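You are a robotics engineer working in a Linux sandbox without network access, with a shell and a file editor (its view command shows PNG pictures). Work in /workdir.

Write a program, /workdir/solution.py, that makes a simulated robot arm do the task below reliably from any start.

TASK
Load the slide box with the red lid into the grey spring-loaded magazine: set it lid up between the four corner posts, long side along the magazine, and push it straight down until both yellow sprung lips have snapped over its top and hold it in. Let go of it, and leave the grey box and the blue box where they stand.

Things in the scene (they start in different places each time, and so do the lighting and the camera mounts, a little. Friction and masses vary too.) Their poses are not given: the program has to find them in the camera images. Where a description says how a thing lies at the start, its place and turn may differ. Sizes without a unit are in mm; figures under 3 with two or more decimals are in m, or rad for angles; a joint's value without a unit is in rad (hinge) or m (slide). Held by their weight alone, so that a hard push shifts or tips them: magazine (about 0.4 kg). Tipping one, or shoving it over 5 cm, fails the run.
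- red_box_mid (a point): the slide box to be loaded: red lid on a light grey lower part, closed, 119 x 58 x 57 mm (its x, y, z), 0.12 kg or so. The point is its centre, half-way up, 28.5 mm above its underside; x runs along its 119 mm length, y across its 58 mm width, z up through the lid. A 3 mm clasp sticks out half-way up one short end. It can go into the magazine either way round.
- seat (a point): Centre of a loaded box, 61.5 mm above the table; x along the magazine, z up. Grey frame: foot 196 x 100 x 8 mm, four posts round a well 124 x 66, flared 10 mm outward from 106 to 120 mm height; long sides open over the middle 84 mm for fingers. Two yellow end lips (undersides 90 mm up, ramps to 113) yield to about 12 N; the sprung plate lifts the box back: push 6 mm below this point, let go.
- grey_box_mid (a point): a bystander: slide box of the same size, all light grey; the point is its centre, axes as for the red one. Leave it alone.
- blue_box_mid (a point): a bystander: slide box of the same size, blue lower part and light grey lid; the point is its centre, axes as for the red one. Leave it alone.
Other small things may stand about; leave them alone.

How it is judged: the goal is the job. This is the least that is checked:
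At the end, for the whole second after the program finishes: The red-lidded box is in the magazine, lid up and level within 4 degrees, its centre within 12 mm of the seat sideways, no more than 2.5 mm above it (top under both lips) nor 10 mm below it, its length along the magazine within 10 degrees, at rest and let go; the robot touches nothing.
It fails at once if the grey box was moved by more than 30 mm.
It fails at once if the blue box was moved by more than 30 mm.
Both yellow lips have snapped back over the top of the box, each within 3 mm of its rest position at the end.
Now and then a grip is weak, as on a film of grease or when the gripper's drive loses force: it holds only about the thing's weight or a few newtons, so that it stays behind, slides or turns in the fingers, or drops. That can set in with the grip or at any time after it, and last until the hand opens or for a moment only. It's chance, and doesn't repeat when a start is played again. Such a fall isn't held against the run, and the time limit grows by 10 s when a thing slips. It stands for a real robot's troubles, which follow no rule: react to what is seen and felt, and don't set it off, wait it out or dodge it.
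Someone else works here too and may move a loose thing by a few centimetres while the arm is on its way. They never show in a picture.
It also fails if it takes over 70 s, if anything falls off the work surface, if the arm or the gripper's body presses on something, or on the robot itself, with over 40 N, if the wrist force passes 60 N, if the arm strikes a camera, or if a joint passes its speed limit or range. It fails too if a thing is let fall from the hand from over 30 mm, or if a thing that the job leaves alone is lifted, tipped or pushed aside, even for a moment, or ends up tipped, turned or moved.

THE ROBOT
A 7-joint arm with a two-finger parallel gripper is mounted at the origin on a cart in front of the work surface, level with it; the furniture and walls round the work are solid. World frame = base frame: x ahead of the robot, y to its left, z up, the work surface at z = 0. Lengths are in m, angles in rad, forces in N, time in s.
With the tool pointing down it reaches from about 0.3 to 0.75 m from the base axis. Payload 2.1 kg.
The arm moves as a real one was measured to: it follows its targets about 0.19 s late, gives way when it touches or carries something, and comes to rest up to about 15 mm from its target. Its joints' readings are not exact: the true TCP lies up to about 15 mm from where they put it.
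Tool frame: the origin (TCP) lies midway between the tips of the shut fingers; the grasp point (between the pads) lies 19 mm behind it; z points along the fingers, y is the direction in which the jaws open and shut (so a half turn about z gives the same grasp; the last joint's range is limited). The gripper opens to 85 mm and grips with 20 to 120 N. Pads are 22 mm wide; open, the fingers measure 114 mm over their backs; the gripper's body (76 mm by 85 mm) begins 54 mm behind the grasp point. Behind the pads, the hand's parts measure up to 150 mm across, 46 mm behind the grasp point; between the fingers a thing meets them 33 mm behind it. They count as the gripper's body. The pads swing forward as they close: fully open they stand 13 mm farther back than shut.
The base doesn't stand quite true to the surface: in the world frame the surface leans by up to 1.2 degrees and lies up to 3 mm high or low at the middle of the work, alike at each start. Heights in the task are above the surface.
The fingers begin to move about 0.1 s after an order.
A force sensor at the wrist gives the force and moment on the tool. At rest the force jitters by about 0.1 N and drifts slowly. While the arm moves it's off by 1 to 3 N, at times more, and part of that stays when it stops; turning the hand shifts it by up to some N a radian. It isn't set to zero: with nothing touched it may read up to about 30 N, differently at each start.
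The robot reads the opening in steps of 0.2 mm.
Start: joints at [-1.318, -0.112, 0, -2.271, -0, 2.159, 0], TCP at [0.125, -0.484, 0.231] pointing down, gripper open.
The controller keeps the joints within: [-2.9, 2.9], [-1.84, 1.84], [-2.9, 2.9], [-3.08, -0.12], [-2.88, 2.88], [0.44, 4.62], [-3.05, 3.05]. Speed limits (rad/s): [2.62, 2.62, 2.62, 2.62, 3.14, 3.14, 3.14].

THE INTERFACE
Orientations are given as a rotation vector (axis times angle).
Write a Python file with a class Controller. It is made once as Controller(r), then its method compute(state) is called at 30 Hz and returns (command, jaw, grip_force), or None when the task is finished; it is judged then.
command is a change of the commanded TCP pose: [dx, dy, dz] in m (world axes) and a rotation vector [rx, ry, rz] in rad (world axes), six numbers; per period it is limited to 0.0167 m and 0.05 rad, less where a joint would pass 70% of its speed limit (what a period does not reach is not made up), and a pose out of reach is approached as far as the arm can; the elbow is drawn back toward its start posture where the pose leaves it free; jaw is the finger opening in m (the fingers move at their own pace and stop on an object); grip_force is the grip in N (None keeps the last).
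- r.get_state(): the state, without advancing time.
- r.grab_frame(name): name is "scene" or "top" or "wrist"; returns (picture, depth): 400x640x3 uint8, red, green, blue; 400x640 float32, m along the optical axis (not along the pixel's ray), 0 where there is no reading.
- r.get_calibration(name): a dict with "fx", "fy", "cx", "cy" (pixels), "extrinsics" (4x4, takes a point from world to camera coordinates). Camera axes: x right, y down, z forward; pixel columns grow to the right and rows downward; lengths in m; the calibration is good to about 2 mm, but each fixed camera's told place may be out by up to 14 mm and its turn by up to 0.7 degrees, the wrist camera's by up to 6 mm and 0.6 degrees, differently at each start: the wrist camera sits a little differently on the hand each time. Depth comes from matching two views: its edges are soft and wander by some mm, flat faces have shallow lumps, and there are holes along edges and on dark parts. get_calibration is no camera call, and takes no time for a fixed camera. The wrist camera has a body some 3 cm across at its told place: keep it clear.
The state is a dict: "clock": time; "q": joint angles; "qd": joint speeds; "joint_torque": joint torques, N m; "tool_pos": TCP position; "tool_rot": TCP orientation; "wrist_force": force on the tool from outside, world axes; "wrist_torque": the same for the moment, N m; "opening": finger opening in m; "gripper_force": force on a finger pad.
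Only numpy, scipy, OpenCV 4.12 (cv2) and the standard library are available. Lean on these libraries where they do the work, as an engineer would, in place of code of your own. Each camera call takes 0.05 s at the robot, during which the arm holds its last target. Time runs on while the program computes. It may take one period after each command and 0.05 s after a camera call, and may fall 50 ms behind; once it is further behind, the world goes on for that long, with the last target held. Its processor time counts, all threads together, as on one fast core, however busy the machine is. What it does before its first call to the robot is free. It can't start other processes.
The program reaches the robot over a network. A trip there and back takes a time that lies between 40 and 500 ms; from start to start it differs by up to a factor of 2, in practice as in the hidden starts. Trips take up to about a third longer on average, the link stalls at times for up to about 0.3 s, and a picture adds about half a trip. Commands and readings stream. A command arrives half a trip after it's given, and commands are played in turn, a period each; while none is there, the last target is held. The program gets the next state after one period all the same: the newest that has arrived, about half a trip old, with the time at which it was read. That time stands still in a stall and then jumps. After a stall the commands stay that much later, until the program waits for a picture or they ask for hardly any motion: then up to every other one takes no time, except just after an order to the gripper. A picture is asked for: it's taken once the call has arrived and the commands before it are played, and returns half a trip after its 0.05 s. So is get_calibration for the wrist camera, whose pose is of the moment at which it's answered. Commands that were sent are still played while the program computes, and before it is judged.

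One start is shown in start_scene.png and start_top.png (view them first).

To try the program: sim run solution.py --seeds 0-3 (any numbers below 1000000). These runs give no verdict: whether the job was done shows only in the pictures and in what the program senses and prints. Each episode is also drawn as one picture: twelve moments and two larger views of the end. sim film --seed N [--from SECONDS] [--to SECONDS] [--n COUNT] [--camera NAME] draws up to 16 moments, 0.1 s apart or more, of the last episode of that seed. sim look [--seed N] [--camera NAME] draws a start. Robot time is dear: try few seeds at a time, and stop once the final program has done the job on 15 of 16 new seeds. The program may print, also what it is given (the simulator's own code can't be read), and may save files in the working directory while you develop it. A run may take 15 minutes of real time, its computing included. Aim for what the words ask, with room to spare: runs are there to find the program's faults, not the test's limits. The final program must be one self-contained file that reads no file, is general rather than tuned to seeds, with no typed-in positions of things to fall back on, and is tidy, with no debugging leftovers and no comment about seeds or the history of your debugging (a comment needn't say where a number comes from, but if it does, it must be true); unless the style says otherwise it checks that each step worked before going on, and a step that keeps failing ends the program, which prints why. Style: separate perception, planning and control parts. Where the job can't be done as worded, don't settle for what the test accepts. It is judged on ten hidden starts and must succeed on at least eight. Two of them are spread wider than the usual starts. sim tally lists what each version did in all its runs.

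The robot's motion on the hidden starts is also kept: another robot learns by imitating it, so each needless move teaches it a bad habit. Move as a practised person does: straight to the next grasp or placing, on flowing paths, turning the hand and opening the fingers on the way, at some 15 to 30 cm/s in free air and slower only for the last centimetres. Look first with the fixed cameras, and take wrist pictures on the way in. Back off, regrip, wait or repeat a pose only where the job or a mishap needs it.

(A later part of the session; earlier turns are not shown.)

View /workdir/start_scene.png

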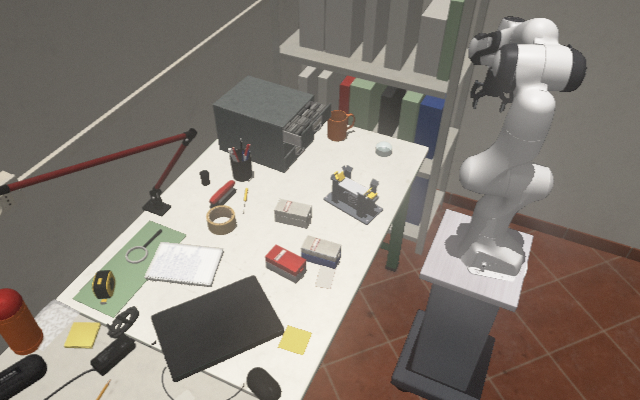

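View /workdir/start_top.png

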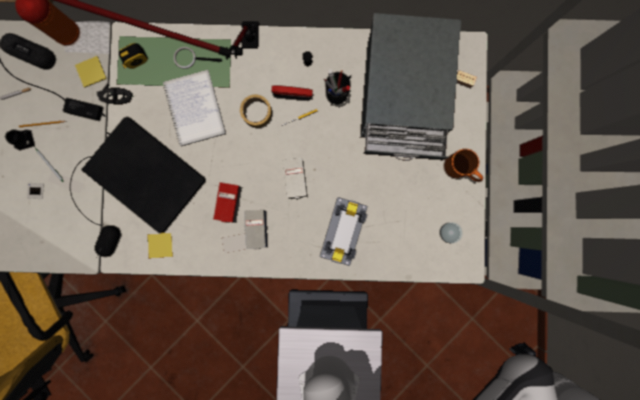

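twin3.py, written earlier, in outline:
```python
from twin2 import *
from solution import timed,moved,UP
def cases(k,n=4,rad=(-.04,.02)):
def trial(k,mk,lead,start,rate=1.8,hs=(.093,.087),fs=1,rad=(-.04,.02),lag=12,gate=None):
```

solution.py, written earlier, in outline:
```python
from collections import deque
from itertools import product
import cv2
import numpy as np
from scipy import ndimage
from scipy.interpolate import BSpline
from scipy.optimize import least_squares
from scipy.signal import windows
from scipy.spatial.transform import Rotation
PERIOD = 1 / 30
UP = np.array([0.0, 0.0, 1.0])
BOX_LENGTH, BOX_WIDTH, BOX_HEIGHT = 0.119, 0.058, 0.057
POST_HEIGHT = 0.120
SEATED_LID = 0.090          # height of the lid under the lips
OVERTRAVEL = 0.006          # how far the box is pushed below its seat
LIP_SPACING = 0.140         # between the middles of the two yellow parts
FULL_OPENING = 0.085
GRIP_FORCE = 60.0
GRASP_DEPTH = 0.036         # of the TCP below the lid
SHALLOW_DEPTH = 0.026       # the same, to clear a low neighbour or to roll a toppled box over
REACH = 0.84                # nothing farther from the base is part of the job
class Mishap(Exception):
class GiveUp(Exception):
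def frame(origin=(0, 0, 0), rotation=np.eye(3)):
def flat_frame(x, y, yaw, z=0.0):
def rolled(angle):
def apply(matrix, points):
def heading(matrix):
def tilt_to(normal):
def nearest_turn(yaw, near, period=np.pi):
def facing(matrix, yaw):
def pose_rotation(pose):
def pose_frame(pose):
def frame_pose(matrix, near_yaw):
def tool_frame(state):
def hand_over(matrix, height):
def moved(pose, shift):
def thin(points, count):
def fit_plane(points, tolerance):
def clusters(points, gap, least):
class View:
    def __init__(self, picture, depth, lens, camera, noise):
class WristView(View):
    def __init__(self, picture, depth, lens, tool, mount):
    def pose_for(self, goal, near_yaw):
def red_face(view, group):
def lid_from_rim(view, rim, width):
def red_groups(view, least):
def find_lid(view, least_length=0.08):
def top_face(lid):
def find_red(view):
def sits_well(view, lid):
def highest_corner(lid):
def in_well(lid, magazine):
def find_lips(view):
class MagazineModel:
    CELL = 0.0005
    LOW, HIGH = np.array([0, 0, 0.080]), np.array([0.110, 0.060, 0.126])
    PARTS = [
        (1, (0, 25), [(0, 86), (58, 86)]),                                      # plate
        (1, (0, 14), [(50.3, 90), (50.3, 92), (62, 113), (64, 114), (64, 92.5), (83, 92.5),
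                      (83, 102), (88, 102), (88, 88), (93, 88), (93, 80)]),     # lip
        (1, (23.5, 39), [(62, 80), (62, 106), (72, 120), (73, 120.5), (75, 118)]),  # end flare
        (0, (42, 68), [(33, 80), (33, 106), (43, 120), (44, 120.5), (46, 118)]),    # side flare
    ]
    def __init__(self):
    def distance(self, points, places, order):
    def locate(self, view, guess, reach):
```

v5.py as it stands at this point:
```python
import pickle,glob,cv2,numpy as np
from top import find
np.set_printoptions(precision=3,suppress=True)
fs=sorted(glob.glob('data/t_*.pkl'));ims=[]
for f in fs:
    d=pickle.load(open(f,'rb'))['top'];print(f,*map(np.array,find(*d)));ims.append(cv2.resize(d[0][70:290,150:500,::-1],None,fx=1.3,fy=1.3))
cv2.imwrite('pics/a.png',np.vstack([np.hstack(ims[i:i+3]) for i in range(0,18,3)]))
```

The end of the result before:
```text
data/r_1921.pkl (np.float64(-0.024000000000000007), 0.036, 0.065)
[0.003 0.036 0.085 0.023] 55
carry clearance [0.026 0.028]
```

```bash
cd /workdir; sed -n "/^seed 20: /,/data\/r_/p" o1.txt | head -6 | cut -c1-200; python3 - <<'E'
import pickle
from solution import *
np.set_printoptions(precision=4,suppress=True,linewidth=200)
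D=pickle.load(open('data/r_1921.pkl','rb'));n,(im,d),a,b,i=D['pics'][1];w=WristView(im,d,D['cal']['wrist'],tool_frame(b),D['mount2']);l=facing(find_lid(w),heading(w.hand))
x,y,z=apply(np.linalg.inv(l),w.points[w.in_camera[:,2]>.16]).T
o=np.zeros((400,400,3),np.uint8);k=(abs(x)<.1)&(abs(y)<.1)&(z>-.039);o[(200+x[k]*2000).astype(int),(200+y[k]*2000).astype(int)]=np.c_[255+z[k]*5000,255+0*z[k],255+z[k]*5000].clip(0,255)
cv2.imwrite('pics/a.png',np.hstack([im[...,::-1],o]))
for c in np.arange(-.04,.041,.01):
    k=(abs(x-c)<.005)&(abs(y)>.034)&(z>-.039);print(c.round(2),np.sort(abs(y[k]))[:30:8])
E
```

View /workdir/pics/a.png

```text
seed 20: ran (17.97 s, 0.33 s of it while the program computed)
  peaks (forces smoothed over 0.04 s; joint_speed as a share of its limit): {'wrist_N': 11.34, 'joint_speed': 0.4}; upsets: ['red_box was moved 26 mm at 3.9 s']
  printed:
    box top->wrist [-0.0029  0.0201] mount [-0.0698  0.0053 -0.1392]
    grasp err [ 0.0036 -0.0004 -0.001  -0.0001 -0.0013 -0.0018] 0.003699973204410569 0.066 trim [ 0.0102  0.003   0.      0.0005 -0.027  -0.0061]
    mag moved [ 0.0145 -0.0077] (0.9713064713064713, np.int64(228), [np.int64(337), np.int64(320)])
-0.04 []
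-0.03 [0.0497 0.0499 0.0499 0.0499]
-0.02 [0.0497 0.0498 0.0499 0.0499]
-0.01 [0.0499 0.0501 0.0501 0.0502]
0.0 [0.0503 0.0503 0.0504 0.0504]
0.01 [0.0503 0.0505 0.0505 0.0506]
0.02 [0.0504 0.0505 0.0506 0.0506]
0.03 [0.0506 0.0516 0.0526 0.0534]
0.04 []
```

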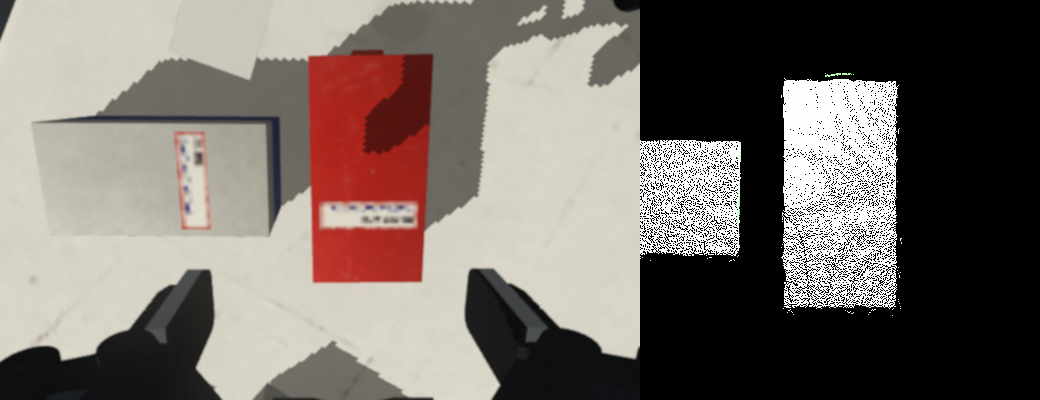

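```bash
cd /workdir; cat > twin5.py <<'E'
from twin3 import *
gl=lambda a:.004+.005*np.clip((a+.003)/.009,0,1)
for h,v,gate in ((.071,.09,.055),(.071,.04,.065),(.08,.04,.072),(.08,.03,.072),(.085,.03,.075)):
    o,d=trial(1,lambda s,g:timed([s,moved(g,UP*h),moved(g,UP*.03),g],np.array([.14,v,.07])),gl,12,gate=gate,hs=(.003,.02,.038),rad=(-.04,.055));print(h,v,gate,o)
E
OMP_NUM_THREADS=1 python3 twin5.py; python3 - <<'E'
import pickle
from solution import *
np.set_printoptions(precision=1,suppress=True,linewidth=200)
D=pickle.load(open('data/r_1921.pkl','rb'));L=D['log'];i0=D['pics'][1][4];i1=i0+[l[3] for l in L[i0:]].index(0.0);g=L[i1][1]
for i in range(i0+20,i1+22,3): print(apply(np.linalg.inv(pose_frame(g)),L[i][4][:3])*1e3,L[i][0]['wrist_force']-L[i0][0]['wrist_force'],round(L[i][0]['gripper_force'],1))
E
```

```text
0.071 0.09 0.055 T 1.64 | h0.003 rad   0.3±0.8 [ -2.3  1.4] tan  0.1±0.8 | h0.020 rad  -0.4±0.6 [ -3.8  0.7] tan  0.0±0.9 | h0.038 rad  -0.3±0.7 [ -3.9  0.8] tan  0.2±0.9
0.071 0.04 0.065 T 2.20 | h0.003 rad   2.2±2.3 [ -3.0  5.6] tan -0.1±0.6 | h0.020 rad   3.3±2.4 [ -2.3  6.1] tan -0.5±0.7 | h0.038 rad   2.1±1.2 [ -0.9  4.0] tan -0.5±1.1
0.08 0.04 0.072 T 2.38 | h0.003 rad   0.7±2.5 [ -8.0  4.7] tan  0.1±0.7 | h0.020 rad   2.5±2.7 [ -6.2  5.7] tan -0.4±0.6 | h0.038 rad   2.7±2.4 [ -4.7  5.6] tan -0.5±0.9
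0.08 0.03 0.072 T 2.80 | h0.003 rad  -2.0±1.9 [ -9.2  3.4] tan  0.0±0.7 | h0.020 rad   0.1±2.1 [ -7.6  5.0] tan -0.4±0.8 | h0.038 rad   2.7±2.7 [ -5.4  6.0] tan -0.4±0.7
0.085 0.03 0.075 T 2.94 | h0.003 rad  -2.7±1.9 [-10.7  1.8] tan  0.0±0.6 | h0.020 rad  -0.7±2.3 [ -9.3  4.5] tan -0.3±0.8 | h0.038 rad   2.0±2.7 [ -7.0  5.6] tan -0.3±0.7
[  27.3   12.5 -102.4] [-0.  -0.7  0.7] 0.0
[ 20.8   9.6 -97.5] [-0.  -0.3  0.6] 0.0
[ 12.    6.7 -89.7] [0.6 0.2 0.4] 0.0
[  3.8   4.2 -79.8] [-0.5  1.1  0.4] 0.0
[ -1.4   2.6 -70.3] [-0.5  0.8 -0.1] 0.0
[ -3.6   1.4 -60.3] [-0.2 -0.1 -0.4] 0.0
[ -2.8   0.5 -50.9] [ 0.2 -0.9 -1. ] 0.0
[ -1.   -0.4 -42. ] [ 0.   0.4 -0.3] 0.0
[  0.5  -1.2 -32.6] [ 0.   0.4 -0.1] 0.0
[  1.2  -1.9 -24.6] [ 0.1 -0.1  0.1] 0.0
[  1.6  -2.3 -15.8] [-0.5 -0.2  0.6] 0.1
[ 1.7 -2.4 -7.8] [-0.3 -0.1 -0.2] 0.1
[ 1.9 -2.3 -1.9] [ 0.3 -0.2 -0.2] 0.1
[ 2.1 -2.4  0.9] [-0.3 -0.  -0.2] 0.1
[ 2.4 -3.7 -0.2] [0.1 0.  0.4] 86.6
[ 2.7 -4.2 -0.3] [ 0.   0.  -0.5] 86.6
[ 3.3 -3.7  0.4] [ 0.  -0.1 -1.4] 86.6
```

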